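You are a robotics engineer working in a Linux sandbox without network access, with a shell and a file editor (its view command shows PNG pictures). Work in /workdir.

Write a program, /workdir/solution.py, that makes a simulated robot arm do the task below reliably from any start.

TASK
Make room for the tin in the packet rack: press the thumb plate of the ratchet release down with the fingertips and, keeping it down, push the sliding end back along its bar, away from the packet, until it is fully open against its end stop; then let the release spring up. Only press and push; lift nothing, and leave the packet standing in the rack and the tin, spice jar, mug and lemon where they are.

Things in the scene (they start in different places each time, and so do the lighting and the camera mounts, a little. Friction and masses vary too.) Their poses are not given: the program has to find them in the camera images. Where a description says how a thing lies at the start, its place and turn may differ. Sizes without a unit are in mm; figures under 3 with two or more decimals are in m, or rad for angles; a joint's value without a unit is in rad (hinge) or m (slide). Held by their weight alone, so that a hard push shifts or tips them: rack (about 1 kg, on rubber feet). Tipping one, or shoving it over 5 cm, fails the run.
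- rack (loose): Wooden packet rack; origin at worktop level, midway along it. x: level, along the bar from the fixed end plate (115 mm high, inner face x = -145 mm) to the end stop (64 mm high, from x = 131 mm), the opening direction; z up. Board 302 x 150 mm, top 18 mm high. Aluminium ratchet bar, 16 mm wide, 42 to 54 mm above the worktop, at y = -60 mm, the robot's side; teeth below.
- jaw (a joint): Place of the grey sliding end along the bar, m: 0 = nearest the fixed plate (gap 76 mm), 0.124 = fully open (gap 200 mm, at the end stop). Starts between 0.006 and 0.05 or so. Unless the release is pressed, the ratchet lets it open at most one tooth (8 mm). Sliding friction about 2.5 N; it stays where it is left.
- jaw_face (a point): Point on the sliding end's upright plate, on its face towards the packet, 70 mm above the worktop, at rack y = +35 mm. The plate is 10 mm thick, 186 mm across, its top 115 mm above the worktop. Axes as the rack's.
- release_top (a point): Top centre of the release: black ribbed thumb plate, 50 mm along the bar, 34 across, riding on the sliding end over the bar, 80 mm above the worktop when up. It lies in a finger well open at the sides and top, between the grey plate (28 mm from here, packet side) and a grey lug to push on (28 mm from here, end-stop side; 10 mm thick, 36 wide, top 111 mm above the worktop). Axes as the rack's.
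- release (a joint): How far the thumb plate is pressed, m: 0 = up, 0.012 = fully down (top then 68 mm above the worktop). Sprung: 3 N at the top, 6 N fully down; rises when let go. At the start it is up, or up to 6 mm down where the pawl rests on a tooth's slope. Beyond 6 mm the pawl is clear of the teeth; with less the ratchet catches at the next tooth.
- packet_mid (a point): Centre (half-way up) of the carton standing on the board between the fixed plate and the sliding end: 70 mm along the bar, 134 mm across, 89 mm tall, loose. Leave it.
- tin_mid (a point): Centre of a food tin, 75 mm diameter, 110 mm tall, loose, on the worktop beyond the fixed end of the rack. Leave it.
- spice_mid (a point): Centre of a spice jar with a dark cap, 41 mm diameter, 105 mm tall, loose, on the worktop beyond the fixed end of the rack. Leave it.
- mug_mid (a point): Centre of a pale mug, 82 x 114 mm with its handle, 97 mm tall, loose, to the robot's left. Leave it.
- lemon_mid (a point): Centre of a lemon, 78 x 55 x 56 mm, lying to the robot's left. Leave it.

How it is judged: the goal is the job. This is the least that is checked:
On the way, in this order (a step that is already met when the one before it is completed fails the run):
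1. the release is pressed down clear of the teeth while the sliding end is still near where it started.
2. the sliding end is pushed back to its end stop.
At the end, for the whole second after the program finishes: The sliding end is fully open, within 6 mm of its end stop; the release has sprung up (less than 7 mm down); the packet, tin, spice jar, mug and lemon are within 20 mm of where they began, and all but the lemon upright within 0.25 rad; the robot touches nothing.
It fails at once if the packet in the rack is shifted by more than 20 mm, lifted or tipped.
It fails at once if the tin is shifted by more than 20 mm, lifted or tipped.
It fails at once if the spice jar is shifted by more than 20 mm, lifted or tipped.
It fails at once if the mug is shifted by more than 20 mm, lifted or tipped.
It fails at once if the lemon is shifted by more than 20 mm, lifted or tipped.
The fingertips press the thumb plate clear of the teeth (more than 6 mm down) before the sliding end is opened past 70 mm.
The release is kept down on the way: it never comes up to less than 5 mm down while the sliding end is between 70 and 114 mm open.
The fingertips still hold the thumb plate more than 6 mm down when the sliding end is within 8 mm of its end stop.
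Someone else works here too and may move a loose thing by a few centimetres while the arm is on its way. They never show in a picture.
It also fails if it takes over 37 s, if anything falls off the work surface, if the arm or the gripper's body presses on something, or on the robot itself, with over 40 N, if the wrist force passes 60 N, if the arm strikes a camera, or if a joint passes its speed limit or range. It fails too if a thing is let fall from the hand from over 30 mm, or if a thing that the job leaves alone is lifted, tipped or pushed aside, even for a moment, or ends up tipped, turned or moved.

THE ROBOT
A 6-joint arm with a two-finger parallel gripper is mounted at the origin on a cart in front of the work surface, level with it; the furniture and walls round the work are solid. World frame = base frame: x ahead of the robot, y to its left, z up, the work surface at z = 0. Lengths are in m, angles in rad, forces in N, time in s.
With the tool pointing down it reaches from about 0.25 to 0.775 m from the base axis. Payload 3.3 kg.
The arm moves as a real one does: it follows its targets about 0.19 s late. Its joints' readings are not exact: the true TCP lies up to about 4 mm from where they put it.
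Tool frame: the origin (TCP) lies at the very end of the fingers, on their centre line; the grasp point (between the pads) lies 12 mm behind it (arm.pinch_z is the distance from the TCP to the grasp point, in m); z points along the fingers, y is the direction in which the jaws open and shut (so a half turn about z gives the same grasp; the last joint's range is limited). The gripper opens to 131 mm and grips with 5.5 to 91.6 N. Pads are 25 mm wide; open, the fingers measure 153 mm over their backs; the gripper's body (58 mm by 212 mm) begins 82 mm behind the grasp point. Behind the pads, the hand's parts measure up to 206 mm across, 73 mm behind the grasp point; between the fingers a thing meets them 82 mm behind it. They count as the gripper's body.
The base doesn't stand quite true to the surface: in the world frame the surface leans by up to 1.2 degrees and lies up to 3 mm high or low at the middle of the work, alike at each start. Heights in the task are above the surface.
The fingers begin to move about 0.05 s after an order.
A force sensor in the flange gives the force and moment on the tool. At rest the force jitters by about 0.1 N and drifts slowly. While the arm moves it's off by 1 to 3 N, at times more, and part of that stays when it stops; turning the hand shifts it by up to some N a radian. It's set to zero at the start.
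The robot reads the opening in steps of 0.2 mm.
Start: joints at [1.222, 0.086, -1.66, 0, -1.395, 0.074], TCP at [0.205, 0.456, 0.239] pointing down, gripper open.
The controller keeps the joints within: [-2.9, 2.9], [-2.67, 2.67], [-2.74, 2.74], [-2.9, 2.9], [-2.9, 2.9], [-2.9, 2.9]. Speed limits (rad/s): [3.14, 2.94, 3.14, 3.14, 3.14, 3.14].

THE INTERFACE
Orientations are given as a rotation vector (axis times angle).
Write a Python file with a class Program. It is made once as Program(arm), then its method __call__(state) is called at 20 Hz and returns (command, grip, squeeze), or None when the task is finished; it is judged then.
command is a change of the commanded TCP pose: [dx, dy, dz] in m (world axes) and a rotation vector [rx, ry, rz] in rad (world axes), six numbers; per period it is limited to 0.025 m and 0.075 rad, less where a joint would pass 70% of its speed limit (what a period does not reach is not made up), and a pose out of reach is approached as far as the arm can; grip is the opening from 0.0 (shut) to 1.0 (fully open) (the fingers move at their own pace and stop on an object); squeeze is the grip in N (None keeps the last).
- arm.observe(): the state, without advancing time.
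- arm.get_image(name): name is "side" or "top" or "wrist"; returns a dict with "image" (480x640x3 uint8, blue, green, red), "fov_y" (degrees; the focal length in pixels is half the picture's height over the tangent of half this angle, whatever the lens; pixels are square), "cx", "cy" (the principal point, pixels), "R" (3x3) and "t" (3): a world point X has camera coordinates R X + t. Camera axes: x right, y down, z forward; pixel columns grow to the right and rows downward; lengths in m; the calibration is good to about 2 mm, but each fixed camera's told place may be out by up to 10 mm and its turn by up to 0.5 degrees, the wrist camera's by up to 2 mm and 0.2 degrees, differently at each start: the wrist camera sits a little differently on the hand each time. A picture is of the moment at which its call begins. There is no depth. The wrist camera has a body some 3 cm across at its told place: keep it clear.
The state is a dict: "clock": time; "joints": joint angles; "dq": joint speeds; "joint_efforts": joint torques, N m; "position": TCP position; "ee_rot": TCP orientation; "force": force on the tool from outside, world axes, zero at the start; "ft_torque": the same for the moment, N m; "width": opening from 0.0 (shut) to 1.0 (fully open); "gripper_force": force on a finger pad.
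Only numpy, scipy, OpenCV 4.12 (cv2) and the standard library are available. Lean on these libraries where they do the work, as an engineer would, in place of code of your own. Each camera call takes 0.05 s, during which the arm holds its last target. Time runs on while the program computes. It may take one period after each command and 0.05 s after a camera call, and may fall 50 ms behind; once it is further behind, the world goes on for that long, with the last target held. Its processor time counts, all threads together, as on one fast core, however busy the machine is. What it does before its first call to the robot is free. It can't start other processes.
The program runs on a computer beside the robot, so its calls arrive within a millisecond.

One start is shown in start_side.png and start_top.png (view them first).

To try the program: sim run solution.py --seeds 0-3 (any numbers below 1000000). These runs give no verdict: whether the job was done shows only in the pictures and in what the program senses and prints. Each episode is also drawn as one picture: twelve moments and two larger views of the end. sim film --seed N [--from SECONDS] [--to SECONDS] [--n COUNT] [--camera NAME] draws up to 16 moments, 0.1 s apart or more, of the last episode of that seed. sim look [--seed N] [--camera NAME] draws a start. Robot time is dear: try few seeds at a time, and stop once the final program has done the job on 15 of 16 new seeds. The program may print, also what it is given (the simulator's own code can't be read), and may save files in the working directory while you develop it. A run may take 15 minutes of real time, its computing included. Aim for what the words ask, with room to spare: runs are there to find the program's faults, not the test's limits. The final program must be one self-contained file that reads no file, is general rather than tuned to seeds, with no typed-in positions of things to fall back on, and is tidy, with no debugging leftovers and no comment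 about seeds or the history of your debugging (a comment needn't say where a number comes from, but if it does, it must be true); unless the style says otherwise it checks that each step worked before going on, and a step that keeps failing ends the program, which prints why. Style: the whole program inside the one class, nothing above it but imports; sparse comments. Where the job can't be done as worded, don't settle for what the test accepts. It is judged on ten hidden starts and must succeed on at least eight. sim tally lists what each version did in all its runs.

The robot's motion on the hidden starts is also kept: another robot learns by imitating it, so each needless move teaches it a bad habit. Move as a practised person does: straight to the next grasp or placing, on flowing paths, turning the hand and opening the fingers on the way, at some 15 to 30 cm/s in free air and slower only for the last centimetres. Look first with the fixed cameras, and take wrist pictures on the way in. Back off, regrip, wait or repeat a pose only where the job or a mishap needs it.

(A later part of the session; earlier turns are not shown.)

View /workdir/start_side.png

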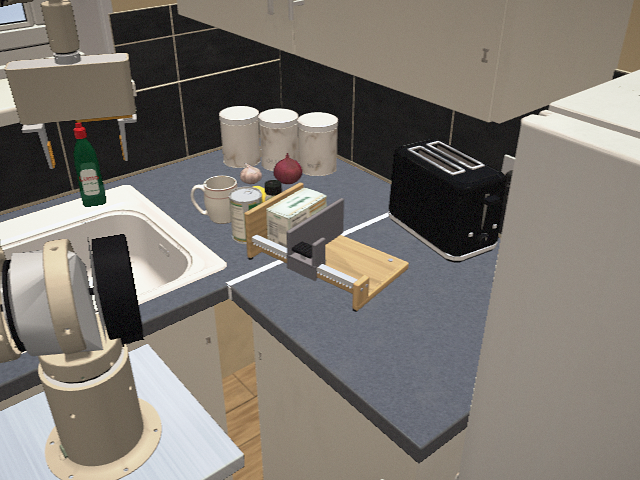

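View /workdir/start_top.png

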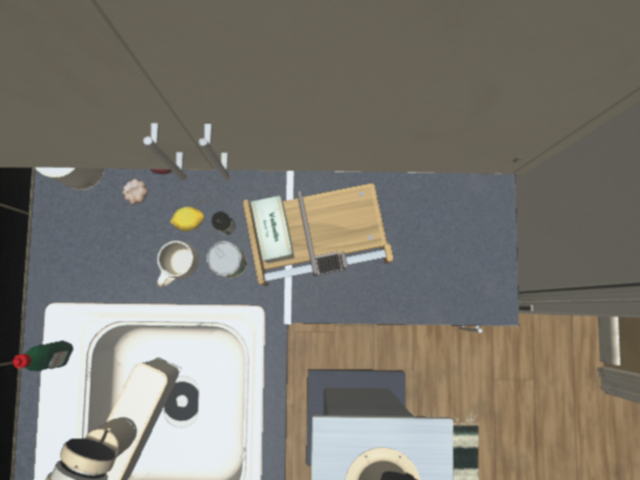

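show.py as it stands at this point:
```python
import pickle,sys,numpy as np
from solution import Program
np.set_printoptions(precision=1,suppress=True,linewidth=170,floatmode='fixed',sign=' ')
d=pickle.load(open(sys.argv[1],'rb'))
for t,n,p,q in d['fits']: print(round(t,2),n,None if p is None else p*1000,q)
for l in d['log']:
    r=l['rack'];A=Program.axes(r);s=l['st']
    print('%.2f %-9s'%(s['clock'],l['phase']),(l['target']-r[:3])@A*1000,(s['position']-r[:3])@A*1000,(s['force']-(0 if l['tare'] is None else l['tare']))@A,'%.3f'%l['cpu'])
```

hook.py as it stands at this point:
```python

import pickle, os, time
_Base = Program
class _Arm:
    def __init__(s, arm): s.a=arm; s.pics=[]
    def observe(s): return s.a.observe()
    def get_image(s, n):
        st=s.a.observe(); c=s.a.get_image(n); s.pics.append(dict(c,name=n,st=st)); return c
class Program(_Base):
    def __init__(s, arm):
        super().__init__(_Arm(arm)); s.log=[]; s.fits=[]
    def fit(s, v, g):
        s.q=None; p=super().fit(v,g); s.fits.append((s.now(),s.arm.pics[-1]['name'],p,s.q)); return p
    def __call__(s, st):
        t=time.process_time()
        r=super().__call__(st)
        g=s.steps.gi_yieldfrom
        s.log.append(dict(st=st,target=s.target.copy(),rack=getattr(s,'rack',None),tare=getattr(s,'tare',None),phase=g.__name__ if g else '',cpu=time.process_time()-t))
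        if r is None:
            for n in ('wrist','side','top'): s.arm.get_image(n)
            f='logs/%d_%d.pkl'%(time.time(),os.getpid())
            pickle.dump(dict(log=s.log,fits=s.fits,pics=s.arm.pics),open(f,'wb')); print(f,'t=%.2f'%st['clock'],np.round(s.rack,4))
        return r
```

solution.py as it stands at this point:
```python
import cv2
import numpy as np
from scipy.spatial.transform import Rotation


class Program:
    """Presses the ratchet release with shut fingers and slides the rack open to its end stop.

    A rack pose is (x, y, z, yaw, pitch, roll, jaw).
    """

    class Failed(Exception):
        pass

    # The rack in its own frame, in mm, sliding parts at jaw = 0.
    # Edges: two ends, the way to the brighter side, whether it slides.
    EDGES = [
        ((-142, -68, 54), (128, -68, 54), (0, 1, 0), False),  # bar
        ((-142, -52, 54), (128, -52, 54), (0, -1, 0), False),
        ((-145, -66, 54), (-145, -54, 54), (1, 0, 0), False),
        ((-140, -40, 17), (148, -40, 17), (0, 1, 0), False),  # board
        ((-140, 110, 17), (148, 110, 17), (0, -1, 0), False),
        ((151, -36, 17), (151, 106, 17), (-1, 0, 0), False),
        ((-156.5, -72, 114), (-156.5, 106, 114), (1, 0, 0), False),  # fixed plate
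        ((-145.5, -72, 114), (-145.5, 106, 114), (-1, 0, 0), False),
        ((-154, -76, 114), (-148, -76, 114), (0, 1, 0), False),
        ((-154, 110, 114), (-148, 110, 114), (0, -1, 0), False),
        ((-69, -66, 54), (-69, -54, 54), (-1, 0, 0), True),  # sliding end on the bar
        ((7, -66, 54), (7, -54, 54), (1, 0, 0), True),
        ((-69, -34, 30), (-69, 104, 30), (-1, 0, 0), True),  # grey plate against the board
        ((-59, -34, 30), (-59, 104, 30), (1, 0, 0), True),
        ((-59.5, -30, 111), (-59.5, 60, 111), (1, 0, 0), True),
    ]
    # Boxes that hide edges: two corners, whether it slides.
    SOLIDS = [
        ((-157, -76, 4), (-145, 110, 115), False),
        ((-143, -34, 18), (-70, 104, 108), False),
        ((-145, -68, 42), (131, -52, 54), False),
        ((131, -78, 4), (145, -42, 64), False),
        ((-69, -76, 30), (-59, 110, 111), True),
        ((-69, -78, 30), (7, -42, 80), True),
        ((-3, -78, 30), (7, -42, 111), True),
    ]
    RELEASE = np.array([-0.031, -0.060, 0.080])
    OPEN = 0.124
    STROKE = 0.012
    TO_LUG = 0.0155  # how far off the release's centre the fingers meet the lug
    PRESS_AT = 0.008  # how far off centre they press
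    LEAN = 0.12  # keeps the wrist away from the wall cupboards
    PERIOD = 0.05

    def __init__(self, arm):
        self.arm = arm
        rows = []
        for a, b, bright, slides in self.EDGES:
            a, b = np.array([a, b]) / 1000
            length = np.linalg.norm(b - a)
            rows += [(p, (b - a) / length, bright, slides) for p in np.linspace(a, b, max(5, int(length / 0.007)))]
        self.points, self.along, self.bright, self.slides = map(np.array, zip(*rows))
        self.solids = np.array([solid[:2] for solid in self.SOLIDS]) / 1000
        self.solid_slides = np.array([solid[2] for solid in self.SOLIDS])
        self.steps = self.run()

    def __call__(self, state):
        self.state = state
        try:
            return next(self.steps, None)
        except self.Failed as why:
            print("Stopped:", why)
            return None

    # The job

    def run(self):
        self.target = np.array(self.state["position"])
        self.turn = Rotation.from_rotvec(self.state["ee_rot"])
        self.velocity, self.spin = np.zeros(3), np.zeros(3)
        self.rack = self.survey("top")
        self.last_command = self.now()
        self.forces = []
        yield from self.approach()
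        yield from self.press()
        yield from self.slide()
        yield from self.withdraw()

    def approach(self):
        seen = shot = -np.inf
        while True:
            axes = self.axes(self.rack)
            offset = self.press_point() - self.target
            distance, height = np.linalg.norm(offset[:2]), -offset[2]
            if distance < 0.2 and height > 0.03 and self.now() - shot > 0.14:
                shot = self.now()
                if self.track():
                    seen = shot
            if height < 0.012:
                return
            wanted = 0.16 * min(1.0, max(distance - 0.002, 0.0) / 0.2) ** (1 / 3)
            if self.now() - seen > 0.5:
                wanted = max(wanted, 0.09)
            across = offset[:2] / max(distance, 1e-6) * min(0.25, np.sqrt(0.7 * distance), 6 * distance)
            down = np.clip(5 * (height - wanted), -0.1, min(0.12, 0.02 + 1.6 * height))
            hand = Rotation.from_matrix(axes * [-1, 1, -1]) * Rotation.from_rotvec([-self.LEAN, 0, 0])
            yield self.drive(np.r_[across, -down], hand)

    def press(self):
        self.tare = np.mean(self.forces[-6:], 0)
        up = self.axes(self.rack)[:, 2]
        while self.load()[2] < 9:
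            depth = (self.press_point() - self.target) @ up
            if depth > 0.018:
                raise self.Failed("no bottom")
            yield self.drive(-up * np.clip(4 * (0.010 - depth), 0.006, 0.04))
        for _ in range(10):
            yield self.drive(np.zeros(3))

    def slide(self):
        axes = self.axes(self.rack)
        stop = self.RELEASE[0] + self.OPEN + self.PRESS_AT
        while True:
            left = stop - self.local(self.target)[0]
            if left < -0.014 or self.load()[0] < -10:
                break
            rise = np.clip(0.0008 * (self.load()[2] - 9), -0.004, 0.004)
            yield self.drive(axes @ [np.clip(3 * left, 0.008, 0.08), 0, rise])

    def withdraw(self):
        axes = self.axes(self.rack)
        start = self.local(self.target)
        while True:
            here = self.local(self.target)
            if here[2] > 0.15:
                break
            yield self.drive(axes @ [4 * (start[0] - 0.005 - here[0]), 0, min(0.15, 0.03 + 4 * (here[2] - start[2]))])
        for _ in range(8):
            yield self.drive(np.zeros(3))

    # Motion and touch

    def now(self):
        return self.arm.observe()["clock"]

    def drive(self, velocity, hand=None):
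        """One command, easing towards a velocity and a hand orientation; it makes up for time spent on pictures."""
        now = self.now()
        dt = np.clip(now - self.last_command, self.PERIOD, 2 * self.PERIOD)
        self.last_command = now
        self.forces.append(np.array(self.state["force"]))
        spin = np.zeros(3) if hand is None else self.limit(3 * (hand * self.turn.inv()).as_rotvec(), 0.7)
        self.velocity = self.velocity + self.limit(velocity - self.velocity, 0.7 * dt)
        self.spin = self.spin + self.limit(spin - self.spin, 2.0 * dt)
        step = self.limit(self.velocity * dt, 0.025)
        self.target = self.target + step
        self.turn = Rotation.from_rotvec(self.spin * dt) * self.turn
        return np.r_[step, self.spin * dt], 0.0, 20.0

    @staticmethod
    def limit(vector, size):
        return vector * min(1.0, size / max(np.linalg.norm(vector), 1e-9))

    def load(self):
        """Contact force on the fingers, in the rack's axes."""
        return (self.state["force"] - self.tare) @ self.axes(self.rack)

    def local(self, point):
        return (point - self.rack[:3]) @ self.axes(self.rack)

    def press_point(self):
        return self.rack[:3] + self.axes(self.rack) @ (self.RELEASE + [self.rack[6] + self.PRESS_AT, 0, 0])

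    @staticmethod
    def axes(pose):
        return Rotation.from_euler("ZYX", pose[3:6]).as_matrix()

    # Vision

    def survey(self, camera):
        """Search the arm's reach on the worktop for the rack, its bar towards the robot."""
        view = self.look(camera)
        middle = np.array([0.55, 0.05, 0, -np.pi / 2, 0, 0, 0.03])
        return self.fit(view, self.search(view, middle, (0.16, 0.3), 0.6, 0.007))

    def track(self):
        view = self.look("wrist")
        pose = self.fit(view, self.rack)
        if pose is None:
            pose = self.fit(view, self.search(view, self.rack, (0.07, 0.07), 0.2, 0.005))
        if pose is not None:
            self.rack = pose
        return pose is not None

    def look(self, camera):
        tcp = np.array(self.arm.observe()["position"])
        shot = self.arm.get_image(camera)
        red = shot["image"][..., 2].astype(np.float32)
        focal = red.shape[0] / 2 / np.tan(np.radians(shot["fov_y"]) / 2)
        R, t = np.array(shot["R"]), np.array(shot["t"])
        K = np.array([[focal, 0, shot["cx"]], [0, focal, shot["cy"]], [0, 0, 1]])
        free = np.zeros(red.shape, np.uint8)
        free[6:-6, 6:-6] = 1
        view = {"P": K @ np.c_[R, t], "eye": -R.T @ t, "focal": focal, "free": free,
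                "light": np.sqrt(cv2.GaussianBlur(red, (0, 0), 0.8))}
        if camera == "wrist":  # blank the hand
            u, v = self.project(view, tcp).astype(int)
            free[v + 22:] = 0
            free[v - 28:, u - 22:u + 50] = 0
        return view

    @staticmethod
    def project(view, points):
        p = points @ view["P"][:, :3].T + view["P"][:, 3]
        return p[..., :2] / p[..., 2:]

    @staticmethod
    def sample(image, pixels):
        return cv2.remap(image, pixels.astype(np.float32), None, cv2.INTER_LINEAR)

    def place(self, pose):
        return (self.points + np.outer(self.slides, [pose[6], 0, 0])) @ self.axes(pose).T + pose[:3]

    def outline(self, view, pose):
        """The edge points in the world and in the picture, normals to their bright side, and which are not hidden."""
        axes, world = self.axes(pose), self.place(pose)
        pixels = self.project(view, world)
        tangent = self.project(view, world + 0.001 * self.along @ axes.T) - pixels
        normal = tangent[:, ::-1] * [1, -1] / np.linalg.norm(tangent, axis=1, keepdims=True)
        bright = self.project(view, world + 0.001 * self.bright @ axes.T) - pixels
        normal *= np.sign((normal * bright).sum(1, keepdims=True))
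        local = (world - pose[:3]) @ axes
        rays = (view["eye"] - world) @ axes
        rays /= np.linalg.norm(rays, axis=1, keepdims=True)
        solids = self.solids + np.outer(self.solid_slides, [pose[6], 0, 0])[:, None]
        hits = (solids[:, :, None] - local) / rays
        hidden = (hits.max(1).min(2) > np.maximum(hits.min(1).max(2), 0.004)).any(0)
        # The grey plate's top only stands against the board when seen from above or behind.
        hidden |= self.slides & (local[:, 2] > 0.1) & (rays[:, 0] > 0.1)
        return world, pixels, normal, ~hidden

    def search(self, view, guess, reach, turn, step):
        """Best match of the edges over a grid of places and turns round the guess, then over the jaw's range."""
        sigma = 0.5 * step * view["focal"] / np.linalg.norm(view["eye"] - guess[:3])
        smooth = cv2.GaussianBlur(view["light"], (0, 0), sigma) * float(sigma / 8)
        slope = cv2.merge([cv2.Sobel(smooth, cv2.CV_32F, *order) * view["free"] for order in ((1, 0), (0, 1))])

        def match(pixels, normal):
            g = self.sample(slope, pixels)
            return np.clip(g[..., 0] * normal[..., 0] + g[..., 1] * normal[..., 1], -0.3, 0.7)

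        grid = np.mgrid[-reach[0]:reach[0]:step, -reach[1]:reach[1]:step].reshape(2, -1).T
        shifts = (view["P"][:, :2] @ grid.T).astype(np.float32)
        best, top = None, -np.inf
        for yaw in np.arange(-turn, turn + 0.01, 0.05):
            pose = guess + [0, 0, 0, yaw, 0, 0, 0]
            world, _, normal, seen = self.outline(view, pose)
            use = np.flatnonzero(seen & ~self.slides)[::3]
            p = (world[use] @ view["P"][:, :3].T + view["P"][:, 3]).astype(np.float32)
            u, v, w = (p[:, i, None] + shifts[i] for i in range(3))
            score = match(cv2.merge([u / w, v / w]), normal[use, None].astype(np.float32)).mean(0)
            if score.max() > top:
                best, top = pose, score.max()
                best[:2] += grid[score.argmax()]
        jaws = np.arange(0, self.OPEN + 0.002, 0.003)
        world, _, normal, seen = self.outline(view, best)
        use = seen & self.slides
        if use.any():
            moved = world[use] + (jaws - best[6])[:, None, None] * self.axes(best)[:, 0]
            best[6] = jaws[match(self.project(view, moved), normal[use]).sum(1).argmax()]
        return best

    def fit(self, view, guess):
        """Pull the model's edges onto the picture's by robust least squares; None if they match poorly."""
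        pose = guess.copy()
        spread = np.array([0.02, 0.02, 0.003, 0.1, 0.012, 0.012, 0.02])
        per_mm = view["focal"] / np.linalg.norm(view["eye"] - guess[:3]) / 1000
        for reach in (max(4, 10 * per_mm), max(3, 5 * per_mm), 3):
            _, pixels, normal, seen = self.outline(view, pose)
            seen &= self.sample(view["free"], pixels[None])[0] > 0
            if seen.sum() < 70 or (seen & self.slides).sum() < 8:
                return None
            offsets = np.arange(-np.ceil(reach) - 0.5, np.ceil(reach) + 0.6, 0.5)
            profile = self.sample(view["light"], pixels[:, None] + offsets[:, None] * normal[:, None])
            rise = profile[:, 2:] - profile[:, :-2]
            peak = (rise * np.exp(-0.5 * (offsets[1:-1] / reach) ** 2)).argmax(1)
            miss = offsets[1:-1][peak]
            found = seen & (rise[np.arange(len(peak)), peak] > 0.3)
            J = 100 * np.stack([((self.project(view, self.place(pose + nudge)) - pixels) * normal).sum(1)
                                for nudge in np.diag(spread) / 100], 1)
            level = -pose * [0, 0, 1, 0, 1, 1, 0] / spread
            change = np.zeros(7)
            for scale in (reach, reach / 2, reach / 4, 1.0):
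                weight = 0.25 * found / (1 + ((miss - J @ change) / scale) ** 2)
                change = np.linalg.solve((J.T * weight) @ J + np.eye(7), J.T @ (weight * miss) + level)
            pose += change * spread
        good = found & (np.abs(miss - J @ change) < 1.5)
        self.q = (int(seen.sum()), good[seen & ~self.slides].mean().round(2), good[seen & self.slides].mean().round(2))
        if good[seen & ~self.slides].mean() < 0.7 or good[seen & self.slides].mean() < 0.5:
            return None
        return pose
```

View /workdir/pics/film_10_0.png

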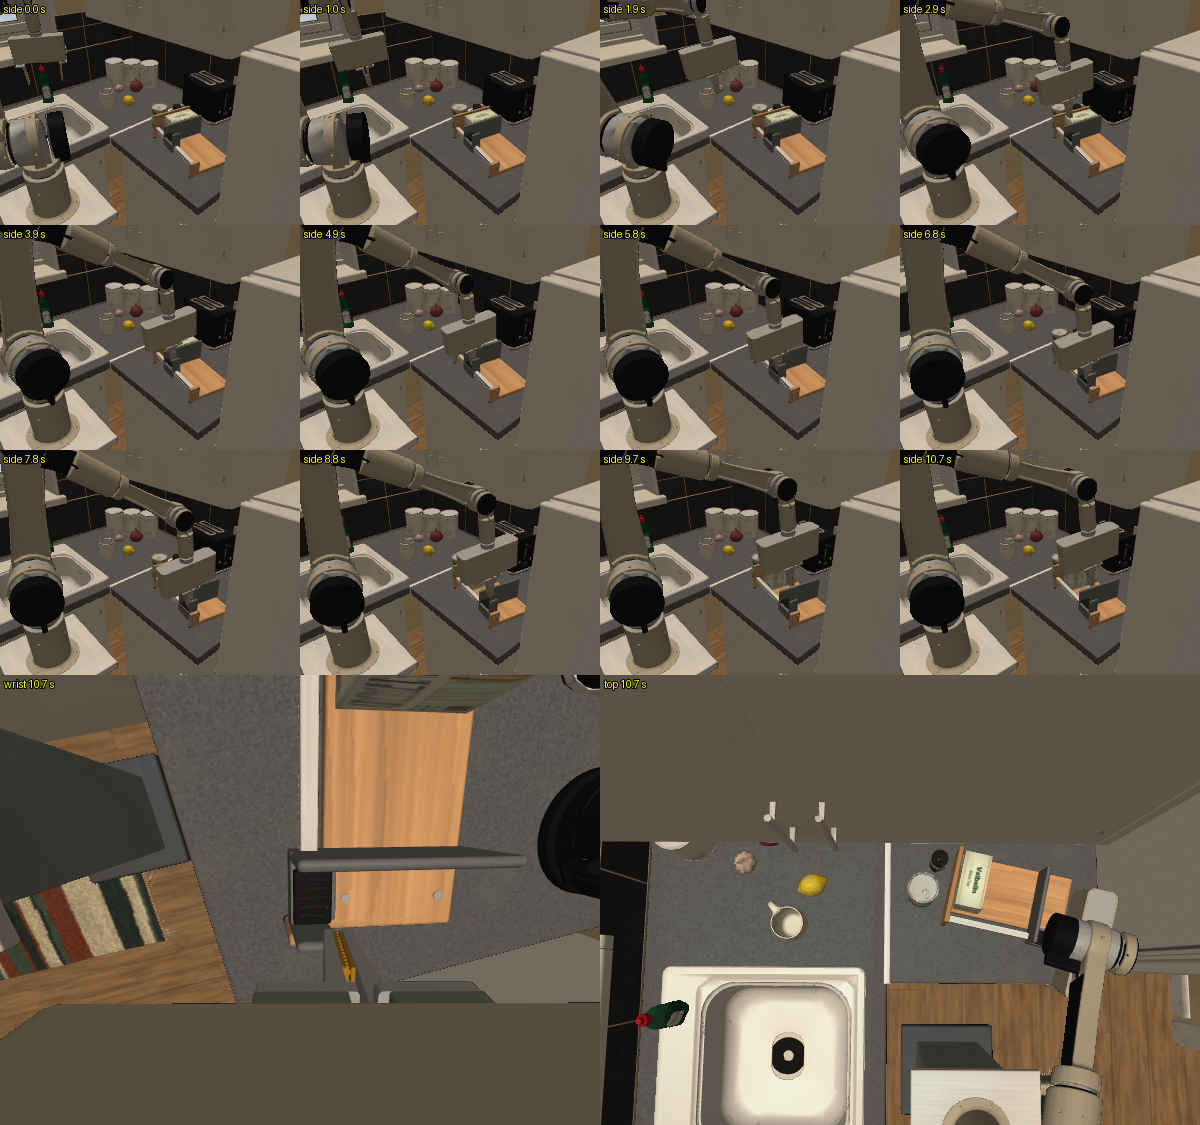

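```bash
cd /workdir; cat > /tmp/ed.py <<'E'
s=open('solution.py').read()
a=s.index('    def __call__');b=s.index('    @staticmethod\n    def limit')
new='''    def __call__(self, state):
        self.state = state
        return next(self.steps, None)

    # The job

    def run(self):
        self.target = np.array(self.state["position"])
        self.turn = Rotation.from_rotvec(self.state["ee_rot"])
        self.velocity, self.spin = np.zeros(3), np.zeros(3)
        self.forces = deque([np.array(self.state["force"])], 8)
        self.rack = None
        for _ in range(3):
            try:
                if self.rack is None:
                    self.survey()
                self.last_command = self.now()
                yield from self.approach()
                yield from self.press()
                yield from self.slide()
                yield from self.withdraw()
                self.check()
                return
            except self.Mishap as mishap:
                print("Mishap:", mishap)
                if self.rack is not None:
                    yield from self.withdraw()
            if self.now() > 25:
                break
        print("Giving up: the rack could not be opened.")

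    def approach(self):
        """Swoop down a funnel onto the release, following the rack with the wrist camera."""
        misses, shot, deadline = 2, -np.inf, self.now() + 9
        while True:
            offset = self.press_point() - self.target
            if np.linalg.norm(offset[:2]) < 0.17 and (misses or offset[2] < -0.03) and self.now() - shot > 0.14:
                shot = self.now()
                misses = 0 if self.track() else misses + 1
                if misses % 10 == 9:
                    self.survey()
                offset = self.press_point() - self.target
            distance, height = np.linalg.norm(offset[:2]), -offset[2]
            self.tare = np.median(self.forces, 0)
            if height < 0.015 and distance < 0.003 and not misses:
                return
            if height < 0.05 and self.load()[2] > 10:
                raise self.Mishap("the fingers met something above the release")
            if self.now() > deadline:
                raise self.Mishap("the wrist camera cannot make out the rack")
            wanted = 0.16 * min(1.0, max(distance - 0.002, 0.0) / 0.2) ** (1 / 3)
            if misses:
                wanted = max(wanted, height if misses == 1 else 0.12)
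            speed = min(0.25, np.sqrt(0.7 * distance), 6 * distance)
            if distance > 0.006 and min(height, self.here()[2] - self.RELEASE[2]) < 0.045:
                speed = 0.0  # too low to cross the rim of the well
            down = np.clip(5 * (height - wanted), -0.1, min(0.13, 0.02 + 1.8 * height))
            hand = Rotation.from_matrix(self.axes(self.rack) * [-1, 1, -1]) * Rotation.from_rotvec([-self.LEAN, 0, 0])
            yield self.drive(np.r_[offset[:2] / max(distance, 1e-6) * speed, -down], hand)

    def press(self):
        """Press until the release is felt to bottom out, and note that height."""
        while self.load()[2] < self.BOTTOM_FORCE:
            depth = self.RELEASE[2] - self.local(self.target)[2]
            if depth > self.STROKE + 0.01:
                raise self.Mishap("the fingers missed the release")
            yield self.drive(self.axes(self.rack) @ [0, 0, -np.clip(4 * (0.007 - depth), 0.008, 0.045)])
        self.bottom = self.here()[2]
        if self.bottom > self.RELEASE[2] - 0.002:
            raise self.Mishap("the release did not go down")

    def slide(self):
        """Push along the bar, riding just off the release's bottom, until the end stop is felt."""
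        axes = self.axes(self.rack)
        stop = self.here()[0] + self.OPEN - self.rack[6]
        ease = [0, 0, self.bottom + self.RIDE - self.local(self.target)[2]]
        while True:
            here, load = self.here(), self.load()
            if here[0] > stop - 0.002 and load[0] < -self.STOP_FORCE:
                return
            if load[0] < -1.6 * self.STOP_FORCE:
                if here[0] > stop - 0.005:
                    return
                raise self.Mishap("the sliding end jammed")
            left = stop - self.local(self.target)[0]
            if left < -0.02:
                raise self.Mishap("the end stop was not felt")
            if load[2] > self.BOTTOM_FORCE:
                self.bottom = here[2]
            rise = 1.5 * (self.bottom + self.RIDE - here[2])
            along = np.clip(np.sqrt(0.3 * max(left - 0.003, 0.0)), 0.01, 0.1)
            yield self.drive(axes @ [along, 0, rise], jump=axes @ ease)
            ease = np.zeros(3)

    def withdraw(self):
        """Stop pushing, let the release up, and rise out of the well."""
        axes, start = self.axes(self.rack), self.here()
        self.velocity = np.zeros(3)
        relax = start - self.local(self.target)
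        relax[2] = max(relax[2], 0.0)
        while self.here()[2] < self.CLEAR - 0.003:
            x, _, z = self.local(self.target)
            # Backing off the lug before the release is up would drag the sliding end along.
            back = 5 * (start[0] - 0.003 - x) if z > start[2] + 0.02 else 0.0
            up = min(0.15, 0.05 + 4 * abs(z - start[2]), 7 * (self.CLEAR - z))
            yield self.drive(axes @ [back, 0, up], jump=axes @ relax)
            relax = np.zeros(3)

    def check(self):
        view = self.look("wrist")
        pose = self.fit(view, self.search(view, np.r_[self.rack[:6], self.OPEN], (0.04, 0.04), 0.1, 0.004))
        if pose is None:
            print("The end stop was felt, but the last picture could not confirm it.")
            return
        self.rack = pose
        if pose[6] < self.OPEN - 0.005:
            raise self.Mishap(f"the sliding end is {1000 * (self.OPEN - pose[6]):.0f} mm short of its stop")
        print("The rack is open.")

    # Motion and touch

    def now(self):
        return self.arm.observe()["clock"]

    def drive(self, velocity, hand=None, jump=0.0):
        """One command, easing towards a velocity and a hand orientation; it makes up for time spent on pictures."""
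        now = self.now()
        dt = np.clip(now - self.last_command, self.PERIOD, 2 * self.PERIOD)
        self.last_command = now
        self.forces.append(np.array(self.state["force"]))
        spin = np.zeros(3) if hand is None else self.limit(3 * (hand * self.turn.inv()).as_rotvec(), 0.7)
        self.velocity = self.velocity + self.limit(velocity - self.velocity, 0.7 * dt)
        self.spin = self.spin + self.limit(spin - self.spin, 2.0 * dt)
        step = self.limit(self.velocity * dt + jump, 0.025)
        self.target = self.target + step
        self.turn = Rotation.from_rotvec(self.spin * dt) * self.turn
        return np.r_[step, self.spin * dt], 0.0, 20.0

'''
s=s[:a]+new+s[b:]
s=s.replace('''    def press_point(self):''','''    def here(self):
        return self.local(self.state["position"])

    def press_point(self):''')
a=s.index('    def survey');b=s.index('    def look')
s=s[:a]+'''    def survey(self):
        """Search the worktop within reach for the rack, its bar towards the robot, with the fixed cameras."""
        middle = np.array([0.55, 0.05, 0, -np.pi / 2, 0, 0, 0.03])
        for camera in ("top", "side"):
            view = self.look(camera)
            pose = self.fit(view, self.search(view, middle, (0.16, 0.3), 0.6, 0.007))
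            if pose is not None:
                self.rack = pose * [1, 1, 0, 1, 0, 0, 1]
                return
        raise self.Mishap("the fixed cameras cannot find the rack")

    def track(self):
        """Update the rack's pose from a wrist picture, searching round about if it has been moved."""
        view = self.look("wrist")
        pose = self.fit(view, self.rack)
        if pose is None:
            pose = self.fit(view, self.search(view, self.rack, (0.07, 0.07), 0.25, 0.005))
        if pose is None:
            return False
        moved = np.linalg.norm(pose[:2] - self.rack[:2]) > 0.003
        self.rack = pose if moved else (pose + self.rack) / 2
        return True

'''+s[b:]
s=s.replace('class Failed','class Mishap').replace('import cv2\n','from collections import deque\n\nimport cv2\n',1)
a=s.index('    TO_LUG');b=s.index('    LEAN')
s=s[:a]+'''    PRESS_AT = 0.009  # from the release's centre towards the lug
    RIDE = 0.002  # height kept above the release's bottom while sliding
    CLEAR = 0.15  # fingertip height at the end
    BOTTOM_FORCE = 9.0
    STOP_FORCE = 7.0
'''+s[b:]
open('solution.py','w').write(s)
E
python3 /tmp/ed.py
sed -i "s/tare=getattr(s,'tare',None),/tare=getattr(s,'tare',None),bottom=getattr(s,'bottom',None),/; s/np.round(s.rack,4))/np.round(s.rack*1000).astype(int))/" hook.py
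cat > summ.py <<'E'
import pickle,sys,numpy as np
from solution import Program
np.set_printoptions(precision=1,suppress=True,linewidth=170,floatmode='fixed')
for f in sys.argv[1:]:
    d=pickle.load(open(f,'rb'));L=d['log']
    ph=lambda n:[l for l in L if l['phase']==n]
    S=ph('slide');print(f,'T=%.2f'%L[-1]['st']['clock'],{n:round(len(ph(n))*.05,2) for n in('press','slide','withdraw')})
    if not S: continue
    r=S[0]['rack'];A=Program.axes(r);loc=lambda l:(l['st']['position']-r[:3])@A*1000;ld=lambda l:(l['st']['force']-S[0]['tare'])@A
    P=np.array([loc(l) for l in S]);Fo=np.array([ld(l) for l in S]);b=S[0]['bottom']*1000
    W=ph('withdraw');Pw=np.array([loc(l) for l in W]);Fw=np.array([ld(l) for l in W])
    top=d['fits'][0][2];wf=[x for x in d['fits'] if x[1]=='wrist'];ok=[x for x in wf[:-1] if x[2] is not None]
    print('   rack',r*1000,'moved %.1f'%(1000*np.linalg.norm(top[:2]-r[:2])) if top is not None else '','fits %d/%d'%(len(ok),len(wf)-1))
    print('   bottom %.1f ride max %.1f end %.1f | fz max %.1f  fx min mid %.1f all %.1f  |fy| %.1f | travel-expected %.1f | start off'%(b,(P[:,2]-b).max(),P[-1,2]-b,Fo[:,2].max(),Fo[P[:,0]<P[-1,0]-10,0].min(),min(Fo[:,0].min(),Fw[:,0].min()),abs(Fo[:,1]).max(),Pw[0,0]-P[0,0]-124+r[6]*1000),P[0,:2]-[-31+r[6]*1000+Program.PRESS_AT*1000,-60])
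    e=wf[-1];rise=Pw[:,2]-b
    print('   final',None if e[2] is None else ('jaw %.1f'%(e[2][6]*1000),(e[2][:3]-r[:3])@A*1000),e[3] and tuple(map(float,e[3])),'spring %.1f'%(Fw[(rise>2.5)&(rise<8),2].mean()-Fw[rise>16,2].mean()))
E
cat solution.py hook.py > dev.py; rm logs/*; sim run dev.py --seeds 0-3; python3 summ.py logs/*;  python3 show.py $(ls -t logs/*|head -1) | sed 's/np.float64//g' | tail -95
```

```text
seed 0: ran (9.65 s, 0.05 s of it while the program computed)
  peaks (forces smoothed over 0.04 s; joint_speed as a share of its limit): {'wrist_N': 20.6, 'joint_speed': 0.22}
  printed:
    The rack is open.
    logs/1799217305_1359.pkl t=8.15 [  549   -76     0 -1788    -4     3   130]
seed 1: ran (9.3 s, 0.1 s of it while the program computed)
  peaks (forces smoothed over 0.04 s; joint_speed as a share of its limit): {'wrist_N': 23.57, 'joint_speed': 0.36}
  printed:
    The rack is open.
    logs/1799217306_1361.pkl t=7.80 [  536   168    -2 -1341    -1    -4   130]
seed 2: ran (8.6 s)
  peaks (forces smoothed over 0.04 s; joint_speed as a share of its limit): {'wrist_N': 19.52, 'joint_speed': 0.2}
  printed:
    The rack is open.
    logs/1799217307_1366.pkl t=7.10 [  486   154    -1 -1810    -5    -1   131]
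seed 3: ran (9.33 s, 0.08 s of it while the program computed)
  peaks (forces smoothed over 0.04 s; joint_speed as a share of its limit): {'wrist_N': 15.2, 'joint_speed': 0.39}
  printed:
    The rack is open.
    logs/1799217304_1365.pkl t=7.83 [  554   151    -2 -1197    -1    -4   130]
seed 0 drawn, picture: /workdir/pics/film_14_0.png
seed 1 drawn, picture: /workdir/pics/film_14_1.png
seed 2 drawn, picture: /workdir/pics/film_14_2.png
seed 3 drawn, picture: /workdir/pics/film_14_3.png
4 run
logs/1799217304_1365.pkl T=7.83 {'press': 1.1, 'slide': 2.75, 'withdraw': 0.95}
   rack [  553.4   150.4    -1.6 -1198.8    -1.3    -4.8    52.5] moved 11.3 fits 8/10
   bottom 73.2 ride max 1.9 end 1.5 | fz max 15.4  fx min mid -5.2 all -8.2  |fy| 3.8 | travel-expected 11.2 | start off [0.0 0.3]
   final ('jaw 130.3', array([-0.9,  0.5, -0.2])) (130.0, 0.98, 0.94) spring 2.3
logs/1799217305_1359.pkl T=8.15 {'press': 1.2, 'slide': 2.55, 'withdraw': 0.95}
   rack [  546.4   -80.4     1.0 -1791.6    -2.5    -5.0     7.9] moved 7.0 fits 8/10
   bottom 72.3 ride max 5.1 end 3.3 | fz max 17.8  fx min mid -4.7 all -8.5  |fy| 10.1 | travel-expected 6.2 | start off [-0.3  0.1]
   final ('jaw 130.2', array([-4.7,  1.3, -1.2])) (130.0, 1.0, 1.0) spring 3.1
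logs/1799217306_1361.pkl T=7.80 {'press': 1.1, 'slide': 2.85, 'withdraw': 0.95}
   rack [  534.9   169.6    -2.0 -1341.6    -1.7    -4.5    55.6] moved 7.7 fits 8/11
   bottom 73.3 ride max 3.8 end 1.9 | fz max 23.9  fx min mid -4.3 all -8.9  |fy| 5.1 | travel-expected 13.2 | start off [-0.2  0.3]
   final ('jaw 130.2', array([1.7, 0.3, 0.2])) (130.0, 0.96, 0.94) spring 1.3
logs/1799217307_1366.pkl T=7.10 {'press': 1.15, 'slide': 2.4, 'withdraw': 1.0}
   rack [  484.9   150.1    -1.3 -1813.1    -5.4    -3.9    16.9] moved 13.0 fits 9/10
   bottom 72.5 ride max 2.2 end 2.2 | fz max 17.8  fx min mid -4.9 all -7.7  |fy| 10.7 | travel-expected 5.7 | start off [-0.2  0.1]
   final ('jaw 130.8', array([-4.3, -0.1,  0.4])) (132.0, 0.98, 1.0) spring 1.8
2.40 approach  [ -5.0 -60.1  97.6] [ -5.6 -60.4 116.9] [-0.5 -0.4  0.7] 0.001
2.45 approach  [ -5.0 -60.1  95.0] [ -5.7 -60.5 112.0] [-0.0 -0.0 -0.8] 0.002
2.50 approach  [ -5.0 -60.1  92.7] [ -5.7 -60.6 107.7] [ 0.4  0.4 -0.7] 0.002
2.55 press     [ -5.0 -60.1  90.4] [ -5.7 -60.7 103.8] [ 0.2 -0.7 -0.0] 0.001
2.60 press     [ -5.0 -60.1  88.2] [ -5.7 -60.7 100.5] [ 0.2  0.3  0.7] 0.001
2.65 press     [ -5.0 -60.1  85.9] [ -5.7 -60.5  97.6] [-0.1  0.4 -0.2] 0.001
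2.70 press     [ -5.0 -60.1  83.7] [ -5.6 -60.3  95.1] [ 0.6  0.2  1.0] 0.001
2.75 press     [ -5.0 -60.1  81.5] [ -5.6 -60.1  92.7] [-1.1  0.5 -0.1] 0.001
2.80 press     [ -5.0 -60.1  79.8] [ -5.6 -60.0  90.3] [-0.0 -0.0 -0.3] 0.001
2.85 press     [ -5.0 -60.1  78.5] [ -5.6 -60.0  88.0] [-0.1 -0.7 -0.3] 0.000
2.90 press     [ -5.0 -60.1  77.4] [ -5.5 -60.0  85.8] [-0.7 -0.6 -0.7] 0.001
2.95 press     [ -5.0 -60.1  76.5] [ -5.4 -60.0  83.7] [ 0.3 -0.7  3.8] 0.001
3.00 press     [ -5.0 -60.1  75.8] [ -5.4 -59.9  82.1] [ 0.6 -0.7  4.4] 0.001
3.05 press     [ -5.0 -60.1  75.2] [ -5.4 -59.9  80.6] [ 1.5 -0.9  4.4] 0.001
3.10 press     [ -5.0 -60.1  74.8] [ -5.4 -59.9  79.3] [ 0.6 -0.6  3.8] 0.001
3.15 press     [ -5.0 -60.1  74.4] [ -5.4 -59.9  78.2] [ 0.4  0.0  4.6] 0.001
3.20 press     [ -5.0 -60.1  74.0] [ -5.4 -59.9  77.3] [ 0.8 -0.8  4.9] 0.001
3.25 press     [ -5.0 -60.1  73.6] [ -5.4 -59.9  76.6] [ 0.9 -0.6  5.1] 0.001
3.30 press     [ -5.0 -60.1  73.2] [ -5.4 -59.9  76.0] [ 1.0 -0.3  5.4] 0.001
3.35 press     [ -5.0 -60.1  72.8] [ -5.4 -59.9  75.5] [ 1.0  0.0  5.7] 0.001
3.40 press     [ -5.0 -60.1  72.4] [ -5.4 -59.9  75.0] [ 0.6 -0.2  5.4] 0.001
3.45 press     [ -5.0 -60.1  72.0] [ -5.4 -59.9  74.5] [ 0.6 -0.7  5.4] 0.001
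3.50 press     [ -5.0 -60.1  71.6] [ -5.4 -59.9  74.1] [ 1.2 -0.4  6.0] 0.001
3.55 press     [ -5.0 -60.1  71.2] [ -5.4 -59.9  73.7] [ 1.1 -0.3  6.1] 0.001
3.60 press     [ -5.0 -60.1  70.8] [ -5.4 -59.9  73.3] [ 1.1 -0.4  6.6] 0.001
3.65 press     [ -5.0 -60.1  70.4] [ -5.4 -59.9  72.9] [ 1.3 -0.5  6.3] 0.001
3.70 slide     [ -3.3 -60.1  74.3] [ -5.4 -59.9  72.5] [ 1.7 -1.4 10.6] 0.001
3.75 slide     [  0.2 -60.1  74.3] [ -5.3 -59.8  72.4] [ 1.6 -3.6 15.6] 0.001
3.80 slide     [  5.2 -60.1  74.4] [ -5.3 -59.7  72.4] [-0.2 -4.7 15.8] 0.001
3.85 slide     [ 10.2 -60.1  74.6] [ -4.8 -59.5  72.3] [-3.3 -8.2 17.6] 0.001
3.90 slide     [ 15.2 -60.1  74.7] [ -3.5 -59.4  72.3] [ -4.0 -10.7  17.8] 0.001
3.95 slide     [ 20.2 -60.1  74.9] [ -0.9 -59.4  72.4] [-4.4 -9.5 15.4] 0.001
4.00 slide     [ 25.2 -60.1  75.0] [  2.9 -59.5  72.5] [-4.9 -6.8 11.2] 0.001
4.05 slide     [ 30.2 -60.1  75.2] [  7.3 -59.6  72.6] [-3.2 -3.4  7.2] 0.001
4.10 slide     [ 35.2 -60.1  75.3] [ 12.2 -59.7  72.7] [-3.1 -3.1  5.2] 0.001
4.15 slide     [ 40.2 -60.1  75.4] [ 17.2 -59.7  72.8] [-2.9 -4.2  5.2] 0.001
4.20 slide     [ 45.2 -60.1  75.6] [ 22.3 -59.7  73.0] [-4.1 -3.9  6.1] 0.001
4.25 slide     [ 50.2 -60.1  75.6] [ 27.3 -59.7  73.3] [-4.0 -1.7  5.4] 0.001
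4.30 slide     [ 55.2 -60.1  75.7] [ 32.3 -59.7  73.5] [-3.9 -1.3  5.1] 0.001
4.35 slide     [ 60.2 -60.1  75.8] [ 37.4 -59.7  73.7] [-3.8 -2.0  4.9] 0.001
4.40 slide     [ 65.2 -60.1  75.8] [ 42.4 -59.7  73.8] [-3.6 -1.6  5.3] 0.001
4.45 slide     [ 70.2 -60.1  75.9] [ 47.4 -59.6  74.0] [-4.9 -2.0  5.2] 0.001
4.50 slide     [ 74.8 -60.1  75.9] [ 52.4 -59.6  74.1] [-4.8 -3.6  6.3] 0.001
4.55 slide     [ 79.0 -60.1  75.9] [ 57.4 -59.6  74.2] [-3.8 -1.7  5.4] 0.001
4.60 slide     [ 82.9 -60.1  76.0] [ 62.4 -59.6  74.2] [-3.2 -0.9  5.4] 0.001
4.65 slide     [ 86.3 -60.1  76.0] [ 67.2 -59.6  74.3] [-2.3 -1.0  5.8] 0.001
4.70 slide     [ 89.4 -60.1  76.0] [ 71.9 -59.6  74.4] [-2.4 -0.5  5.9] 0.001
4.75 slide     [ 92.0 -60.1  76.0] [ 76.2 -59.6  74.5] [-3.4 -0.8  4.9] 0.001
4.80 slide     [ 94.3 -60.1  76.0] [ 80.2 -59.6  74.5] [-3.7 -0.5  4.6] 0.001
4.85 slide     [ 96.1 -60.1  76.0] [ 83.9 -59.6  74.6] [-3.5 -0.7  4.7] 0.001
4.90 slide     [ 97.5 -60.1  76.0] [ 87.2 -59.6  74.6] [-2.5 -0.7  4.8] 0.001
4.95 slide     [ 98.5 -60.1  76.0] [ 90.1 -59.6  74.6] [-2.8 -0.9  4.6] 0.001
5.00 slide     [ 99.0 -60.1  75.9] [ 92.5 -59.6  74.6] [-3.1 -1.1  3.3] 0.001
5.05 slide     [ 99.5 -60.1  75.9] [ 94.6 -59.6  74.6] [-2.7 -1.2  4.6] 0.001
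5.10 slide     [100.0 -60.1  75.9] [ 96.3 -59.6  74.6] [-2.3  0.2  4.1] 0.001
5.15 slide     [100.5 -60.1  75.9] [ 97.6 -59.6  74.6] [-2.1 -0.6  5.0] 0.001
5.20 slide     [101.0 -60.1  75.9] [ 98.5 -59.6  74.6] [-2.8 -0.6  4.8] 0.001
5.25 slide     [101.5 -60.1  75.9] [ 99.3 -59.5  74.6] [-2.8 -0.7  5.4] 0.001
5.30 slide     [102.0 -60.1  75.9] [100.0 -59.6  74.6] [-3.1 -1.0  4.9] 0.001
5.35 slide     [102.5 -60.1  75.9] [100.6 -59.5  74.6] [-2.9 -1.1  5.4] 0.001
5.40 slide     [103.0 -60.1  75.9] [101.2 -59.5  74.6] [-3.2 -1.3  5.6] 0.001
5.45 slide     [103.5 -60.1  75.9] [101.7 -59.5  74.6] [-2.9 -1.0  5.3] 0.001
5.50 slide     [104.0 -60.1  75.9] [102.2 -59.6  74.5] [-2.7 -1.4  5.4] 0.001
5.55 slide     [104.5 -60.1  75.9] [102.7 -59.5  74.5] [-2.8 -1.1  5.4] 0.001
5.60 slide     [105.0 -60.1  75.9] [103.1 -59.5  74.5] [-5.5 -1.4  5.4] 0.001
5.65 slide     [105.5 -60.1  75.9] [103.2 -59.5  74.6] [-5.7 -1.2  5.1] 0.001
5.70 slide     [106.0 -60.1  75.9] [103.6 -59.4  74.6] [-5.5 -0.6  5.7] 0.001
5.75 slide     [106.5 -60.1  75.8] [104.1 -59.4  74.7] [-4.9 -0.4  5.4] 0.001
5.80 slide     [107.0 -60.1  75.8] [104.6 -59.3  74.7] [-5.2 -0.3  5.7] 0.001
5.85 slide     [107.5 -60.1  75.8] [105.1 -59.2  74.7] [-4.7 -0.5  5.7] 0.001
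5.90 slide     [108.0 -60.1  75.8] [105.6 -59.2  74.7] [-5.2 -0.5  5.7] 0.001
5.95 slide     [108.5 -60.1  75.8] [106.1 -59.2  74.7] [-5.5 -0.5  5.2] 0.001
6.00 slide     [109.0 -60.1  75.8] [106.5 -59.2  74.7] [-5.4 -0.2  5.3] 0.001
6.05 slide     [109.5 -60.1  75.7] [107.0 -59.2  74.7] [-5.6 -0.7  5.6] 0.001
6.10 withdraw  [107.4 -59.1  77.5] [107.4 -59.1  74.7] [-7.0  0.2  4.7] 0.001
6.15 withdraw  [107.4 -59.1  80.5] [107.7 -59.0  74.7] [-7.7  0.7  4.1] 0.001
6.20 withdraw  [107.4 -59.1  84.2] [107.9 -58.9  74.8] [-6.6  0.1  3.4] 0.001
6.25 withdraw  [107.4 -59.1  88.6] [107.9 -58.9  74.9] [-5.5 -0.6  3.6] 0.001
6.30 withdraw  [107.4 -59.1  93.9] [108.0 -59.0  75.4] [-6.8  2.5  2.1] 0.001
6.35 withdraw  [107.4 -59.1 100.2] [108.2 -59.2  76.7] [-6.2  3.0  1.2] 0.001
6.40 withdraw  [106.7 -59.1 107.7] [108.5 -59.5  79.4] [-4.7  2.4  0.3] 0.001
6.45 withdraw  [106.1 -59.1 115.2] [108.7 -59.7  83.1] [-4.5  2.4 -0.5] 0.001
6.50 withdraw  [105.7 -59.1 122.7] [109.1 -60.5  87.5] [-2.4  0.4 -4.4] 0.001
6.55 withdraw  [105.4 -59.1 130.2] [109.4 -61.2  93.1] [-2.8  0.8 -4.5] 0.001
6.60 withdraw  [105.1 -59.1 137.1] [109.3 -60.8 100.1] [ 1.0 -0.6 -1.7] 0.001
6.65 withdraw  [104.9 -59.1 142.3] [109.1 -60.0 107.5] [ 0.7  0.0 -1.8] 0.001
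6.70 withdraw  [104.8 -59.1 145.7] [109.0 -59.3 115.0] [-0.7  1.1 -1.5] 0.001
6.75 withdraw  [104.7 -59.1 147.4] [108.8 -58.8 122.2] [-1.0  1.6  0.1] 0.001
6.80 withdraw  [104.6 -59.1 148.3] [108.6 -58.5 128.6] [-0.9  1.9 -0.2] 0.001
6.85 withdraw  [104.6 -59.1 148.9] [108.1 -58.4 134.3] [-0.2  0.9  0.8] 0.001
6.90 withdraw  [104.5 -59.1 149.3] [107.4 -58.4 138.9] [ 0.4 -0.2  0.5] 0.001
6.95 withdraw  [104.5 -59.1 149.5] [106.7 -58.4 142.3] [-0.3  0.2  0.7] 0.001
7.00 withdraw  [104.5 -59.1 149.7] [106.1 -58.5 144.7] [ 0.4  0.8  0.6] 0.001
7.05 withdraw  [104.5 -59.1 149.8] [105.7 -58.7 146.3] [ 0.0 -0.0  0.2] 0.001
7.10           [108.6 -58.9 149.6] [109.5 -58.7 147.1] [ 0.4 -0.2  0.0] 0.039
```

```bash
cd /workdir; python3 show.py logs/*1361.pkl | sed 's/np.float64//g' | grep -E "wrist|top"; python3 show.py logs/*1361.pkl | grep -E "press|slide" | sed -n 16,45p; echo; python3 show.py logs/*1359.pkl | grep -E "slide" | head -40
```

```text
0.15 top [  532.7   177.0    -2.3 -1339.8    11.3    -3.6    48.7] (231, (0.91), (1.0))
1.4 wrist None (89, (0.34), (0.67))
1.4 wrist None None
1.55 wrist None (97, (0.1), (0.11))
1.55 wrist [  535.5   161.0    -1.9 -1342.3    -3.7    -9.6    49.0] (93, (0.91), (1.0))
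1.7 wrist [  535.9   161.4    -2.1 -1342.2    -3.6    -4.4    49.1] (113, (0.95), (1.0))
1.85 wrist [  535.8   161.8    -2.1 -1341.3    -1.5    -5.4    49.1] (146, (0.85), (0.93))
2.0 wrist [  535.7   162.3    -2.0 -1342.2    -2.0    -8.4    49.2] (165, (0.98), (0.94))
2.15 wrist [  535.7   162.5    -1.8 -1342.9    -2.8    -9.5    49.0] (172, (0.99), (0.94))
2.3 wrist [  535.9   162.9    -1.9 -1343.5    -2.6    -9.0    49.0] (173, (0.97), (0.94))
2.45 wrist [  536.0   163.2    -1.8 -1343.0    -1.2    -5.2    49.1] (117, (0.95), (0.94))
2.6 wrist [  534.9   169.6    -2.0 -1341.6    -1.7    -4.5    55.6] (110, (0.92), (0.94))
7.85 wrist [  535.7   168.0    -1.8 -1340.7    -1.4    -4.2   130.2] (130, (0.96), (0.94))
3.65 press     [ 33.7 -60.1  73.4] [ 33.5 -59.8  76.4] [ 1.0 -0.9  3.5] 0.001
3.70 press     [ 33.7 -60.1  73.0] [ 33.5 -59.8  75.8] [ 1.3 -1.1  3.4] 0.001
3.75 press     [ 33.7 -60.1  72.6] [ 33.5 -59.8  75.3] [ 1.0 -0.4  3.7] 0.001
3.80 press     [ 33.7 -60.1  72.2] [ 33.4 -59.8  74.8] [ 0.8 -0.8  3.8] 0.001
3.85 press     [ 33.7 -60.1  71.8] [ 33.5 -59.8  74.4] [ 0.7 -1.0  3.8] 0.002
3.90 press     [ 33.7 -60.1  71.4] [ 33.4 -59.8  74.0] [ 1.0 -1.8  4.7] 0.001
3.95 press     [ 33.7 -60.1  71.0] [ 33.4 -59.8  73.6] [ 1.5 -1.6  4.5] 0.001
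4.00 slide     [ 35.4 -60.1  75.1] [ 33.4 -59.7  73.3] [ 1.6 -3.3 11.6] 0.001
4.05 slide     [ 38.9 -60.1  75.1] [ 33.4 -59.7  73.2] [ 1.5 -4.4 15.0] 0.000
4.10 slide     [ 43.9 -60.1  75.2] [ 33.6 -59.7  73.2] [-1.5 -4.5 14.2] 0.001
4.15 slide     [ 48.9 -60.1  75.4] [ 34.2 -59.7  73.2] [-3.8 -4.2 14.8] 0.001
4.20 slide     [ 53.9 -60.1  75.5] [ 35.8 -59.7  73.2] [-3.5 -5.0 15.4] 0.001
4.25 slide     [ 58.9 -60.1  75.7] [ 38.4 -59.6  73.2] [-3.5 -5.1 17.0] 0.001
4.30 slide     [ 63.9 -60.1  75.8] [ 42.0 -59.6  73.2] [-4.3 -4.1 19.5] 0.001
4.35 slide     [ 68.9 -60.1  76.0] [ 46.2 -59.7  73.1] [-4.2 -4.3 22.0] 0.001
4.40 slide     [ 73.6 -60.1  76.1] [ 50.8 -59.7  73.1] [-4.0 -3.7 23.9] 0.001
4.45 slide     [ 78.0 -60.1  76.3] [ 55.5 -59.7  73.2] [-3.2 -3.5 20.7] 0.001
4.50 slide     [ 81.9 -60.1  76.4] [ 60.3 -59.7  73.3] [-3.6 -1.5 17.9] 0.001
4.55 slide     [ 85.5 -60.1  76.6] [ 65.1 -59.7  73.5] [-3.9  0.6 14.5] 0.002
4.60 slide     [ 88.6 -60.1  76.7] [ 69.7 -59.7  73.6] [-2.8  0.6 11.4] 0.001
4.65 slide     [ 91.4 -60.1  76.9] [ 74.0 -59.8  73.7] [-2.3  2.0  7.0] 0.001
4.70 slide     [ 93.8 -60.1  77.0] [ 78.1 -59.8  73.9] [-2.3  2.6  3.8] 0.002
4.75 slide     [ 95.7 -60.1  77.1] [ 81.8 -59.8  74.2] [-3.4  3.1  5.4] 0.001
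4.80 slide     [ 97.2 -60.1  77.2] [ 85.2 -59.8  74.5] [-3.3  2.8  5.1] 0.001
4.85 slide     [ 98.3 -60.1  77.3] [ 88.2 -59.8  74.9] [-2.5  2.7  5.3] 0.001
4.90 slide     [ 98.9 -60.1  77.3] [ 90.8 -59.7  75.2] [-3.2  1.7  4.8] 0.001
4.95 slide     [ 99.4 -60.1  77.3] [ 93.0 -59.7  75.4] [-2.0  1.4  3.9] 0.001
5.00 slide     [ 99.9 -60.1  77.3] [ 94.8 -59.7  75.6] [-2.2  1.0  4.7] 0.001
5.05 slide     [100.4 -60.1  77.3] [ 96.2 -59.7  75.8] [-3.1  1.3  4.5] 0.001
5.10 slide     [100.9 -60.1  77.3] [ 97.2 -59.7  75.9] [-3.5  2.1  4.4] 0.001

4.65 slide     [-12.3 -60.1  74.1] [-14.4 -59.9  72.3] [-2.8 -3.5 11.1] 0.001
4.70 slide     [ -8.9 -60.1  74.0] [-14.4 -59.8  72.2] [-2.9 -5.0 14.8] 0.001
4.75 slide     [ -3.9 -60.1  74.2] [-14.3 -59.8  72.2] [-2.9 -5.1 15.1] 0.001
4.80 slide     [  1.1 -60.1  74.3] [-13.5 -59.7  72.2] [-3.7 -6.5 15.0] 0.001
4.85 slide     [  6.1 -60.1  74.5] [-11.8 -59.6  72.1] [-3.5 -8.4 16.6] 0.001
4.90 slide     [ 11.1 -60.1  74.6] [ -8.9 -59.5  72.2] [ -4.1 -10.1  17.8] 0.001
4.95 slide     [ 16.1 -60.1  74.8] [ -5.0 -59.5  72.3] [-4.5 -9.2 14.3] 0.001
5.00 slide     [ 21.1 -60.1  74.9] [ -0.6 -59.5  72.3] [-3.4 -8.3 13.2] 0.001
5.05 slide     [ 26.1 -60.1  75.1] [  4.0 -59.5  72.4] [-3.6 -7.6 11.9] 0.001
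5.10 slide     [ 31.1 -60.1  75.2] [  8.7 -59.5  72.5] [-3.8 -8.5  9.5] 0.001
5.15 slide     [ 36.1 -60.1  75.4] [ 13.6 -59.5  72.6] [-2.7 -8.4  8.3] 0.001
5.20 slide     [ 41.1 -60.1  75.5] [ 18.5 -59.5  72.7] [-2.8 -5.7  7.3] 0.001
5.25 slide     [ 46.1 -60.1  75.7] [ 23.5 -59.5  72.7] [-1.9 -5.1  7.2] 0.001
5.30 slide     [ 51.1 -60.1  75.8] [ 28.5 -59.5  72.8] [-4.1 -3.8  5.2] 0.001
5.35 slide     [ 56.1 -60.1  75.9] [ 33.4 -59.5  72.9] [-4.1 -4.2  6.2] 0.001
5.40 slide     [ 61.1 -60.1  76.0] [ 38.5 -59.4  73.0] [-4.1 -4.2  3.5] 0.001
5.45 slide     [ 66.1 -60.1  76.1] [ 43.5 -59.5  73.0] [-3.6 -3.2  5.5] 0.001
5.50 slide     [ 71.1 -60.1  76.3] [ 48.5 -59.5  73.0] [-3.1 -2.1  5.8] 0.002
5.55 slide     [ 75.6 -60.1  76.4] [ 53.6 -59.6  73.0] [-4.7  0.1  8.7] 0.001
5.60 slide     [ 79.8 -60.1  76.5] [ 58.7 -59.7  73.0] [-4.3  2.2  9.6] 0.001
5.65 slide     [ 83.5 -60.1  76.7] [ 63.7 -59.8  73.0] [-3.4  4.4  9.8] 0.001
5.70 slide     [ 86.9 -60.1  76.8] [ 68.5 -59.8  73.2] [-3.0  4.8  5.6] 0.001
5.75 slide     [ 89.9 -60.1  76.9] [ 73.0 -59.9  73.3] [-3.3  4.2  5.6] 0.001
5.80 slide     [ 92.4 -60.1  77.0] [ 77.2 -59.9  73.5] [-3.7  3.9  4.8] 0.001
5.85 slide     [ 94.6 -60.1  77.1] [ 81.2 -59.8  73.8] [-3.6  3.4  4.4] 0.001
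5.90 slide     [ 96.3 -60.1  77.2] [ 84.8 -59.8  74.1] [-1.8  3.4  5.5] 0.001
5.95 slide     [ 97.7 -60.1  77.2] [ 88.0 -59.8  74.5] [-3.3  4.2  4.8] 0.001
6.00 slide     [ 98.5 -60.1  77.3] [ 90.8 -59.8  74.8] [-4.4  3.6  4.9] 0.001
6.05 slide     [ 99.0 -60.1  77.2] [ 93.2 -59.8  75.1] [-3.4  2.5  4.5] 0.001
6.10 slide     [ 99.5 -60.1  77.2] [ 95.3 -59.7  75.4] [-4.2  2.7  4.1] 0.001
6.15 slide     [100.0 -60.1  77.2] [ 96.9 -59.7  75.6] [-3.5  2.8  4.5] 0.001
6.20 slide     [100.5 -60.1  77.1] [ 98.0 -59.8  75.8] [-3.0  3.9  4.3] 0.001
6.25 slide     [101.0 -60.1  77.0] [ 98.8 -59.9  76.1] [-2.8  3.4  4.0] 0.000
6.30 slide     [101.5 -60.1  76.9] [ 99.2 -59.9  76.4] [-3.0  3.3  3.9] 0.001
6.35 slide     [102.0 -60.1  76.8] [ 99.7 -59.9  76.8] [-3.6  3.2  4.3] 0.002
6.40 slide     [102.5 -60.1  76.7] [100.2 -59.8  77.1] [-3.3  3.2  3.8] 0.001
6.45 slide     [103.0 -60.1  76.5] [100.6 -59.8  77.3] [-3.5  2.8  4.0] 0.001
6.50 slide     [103.5 -60.1  76.3] [101.1 -59.8  77.3] [-3.2  2.5  4.2] 0.001
6.55 slide     [104.0 -60.1  76.1] [101.6 -59.8  77.2] [-2.9  2.6  4.1] 0.001
6.60 slide     [104.5 -60.1  76.0] [102.1 -59.9  77.1] [-3.1  3.0  4.3] 0.001
```

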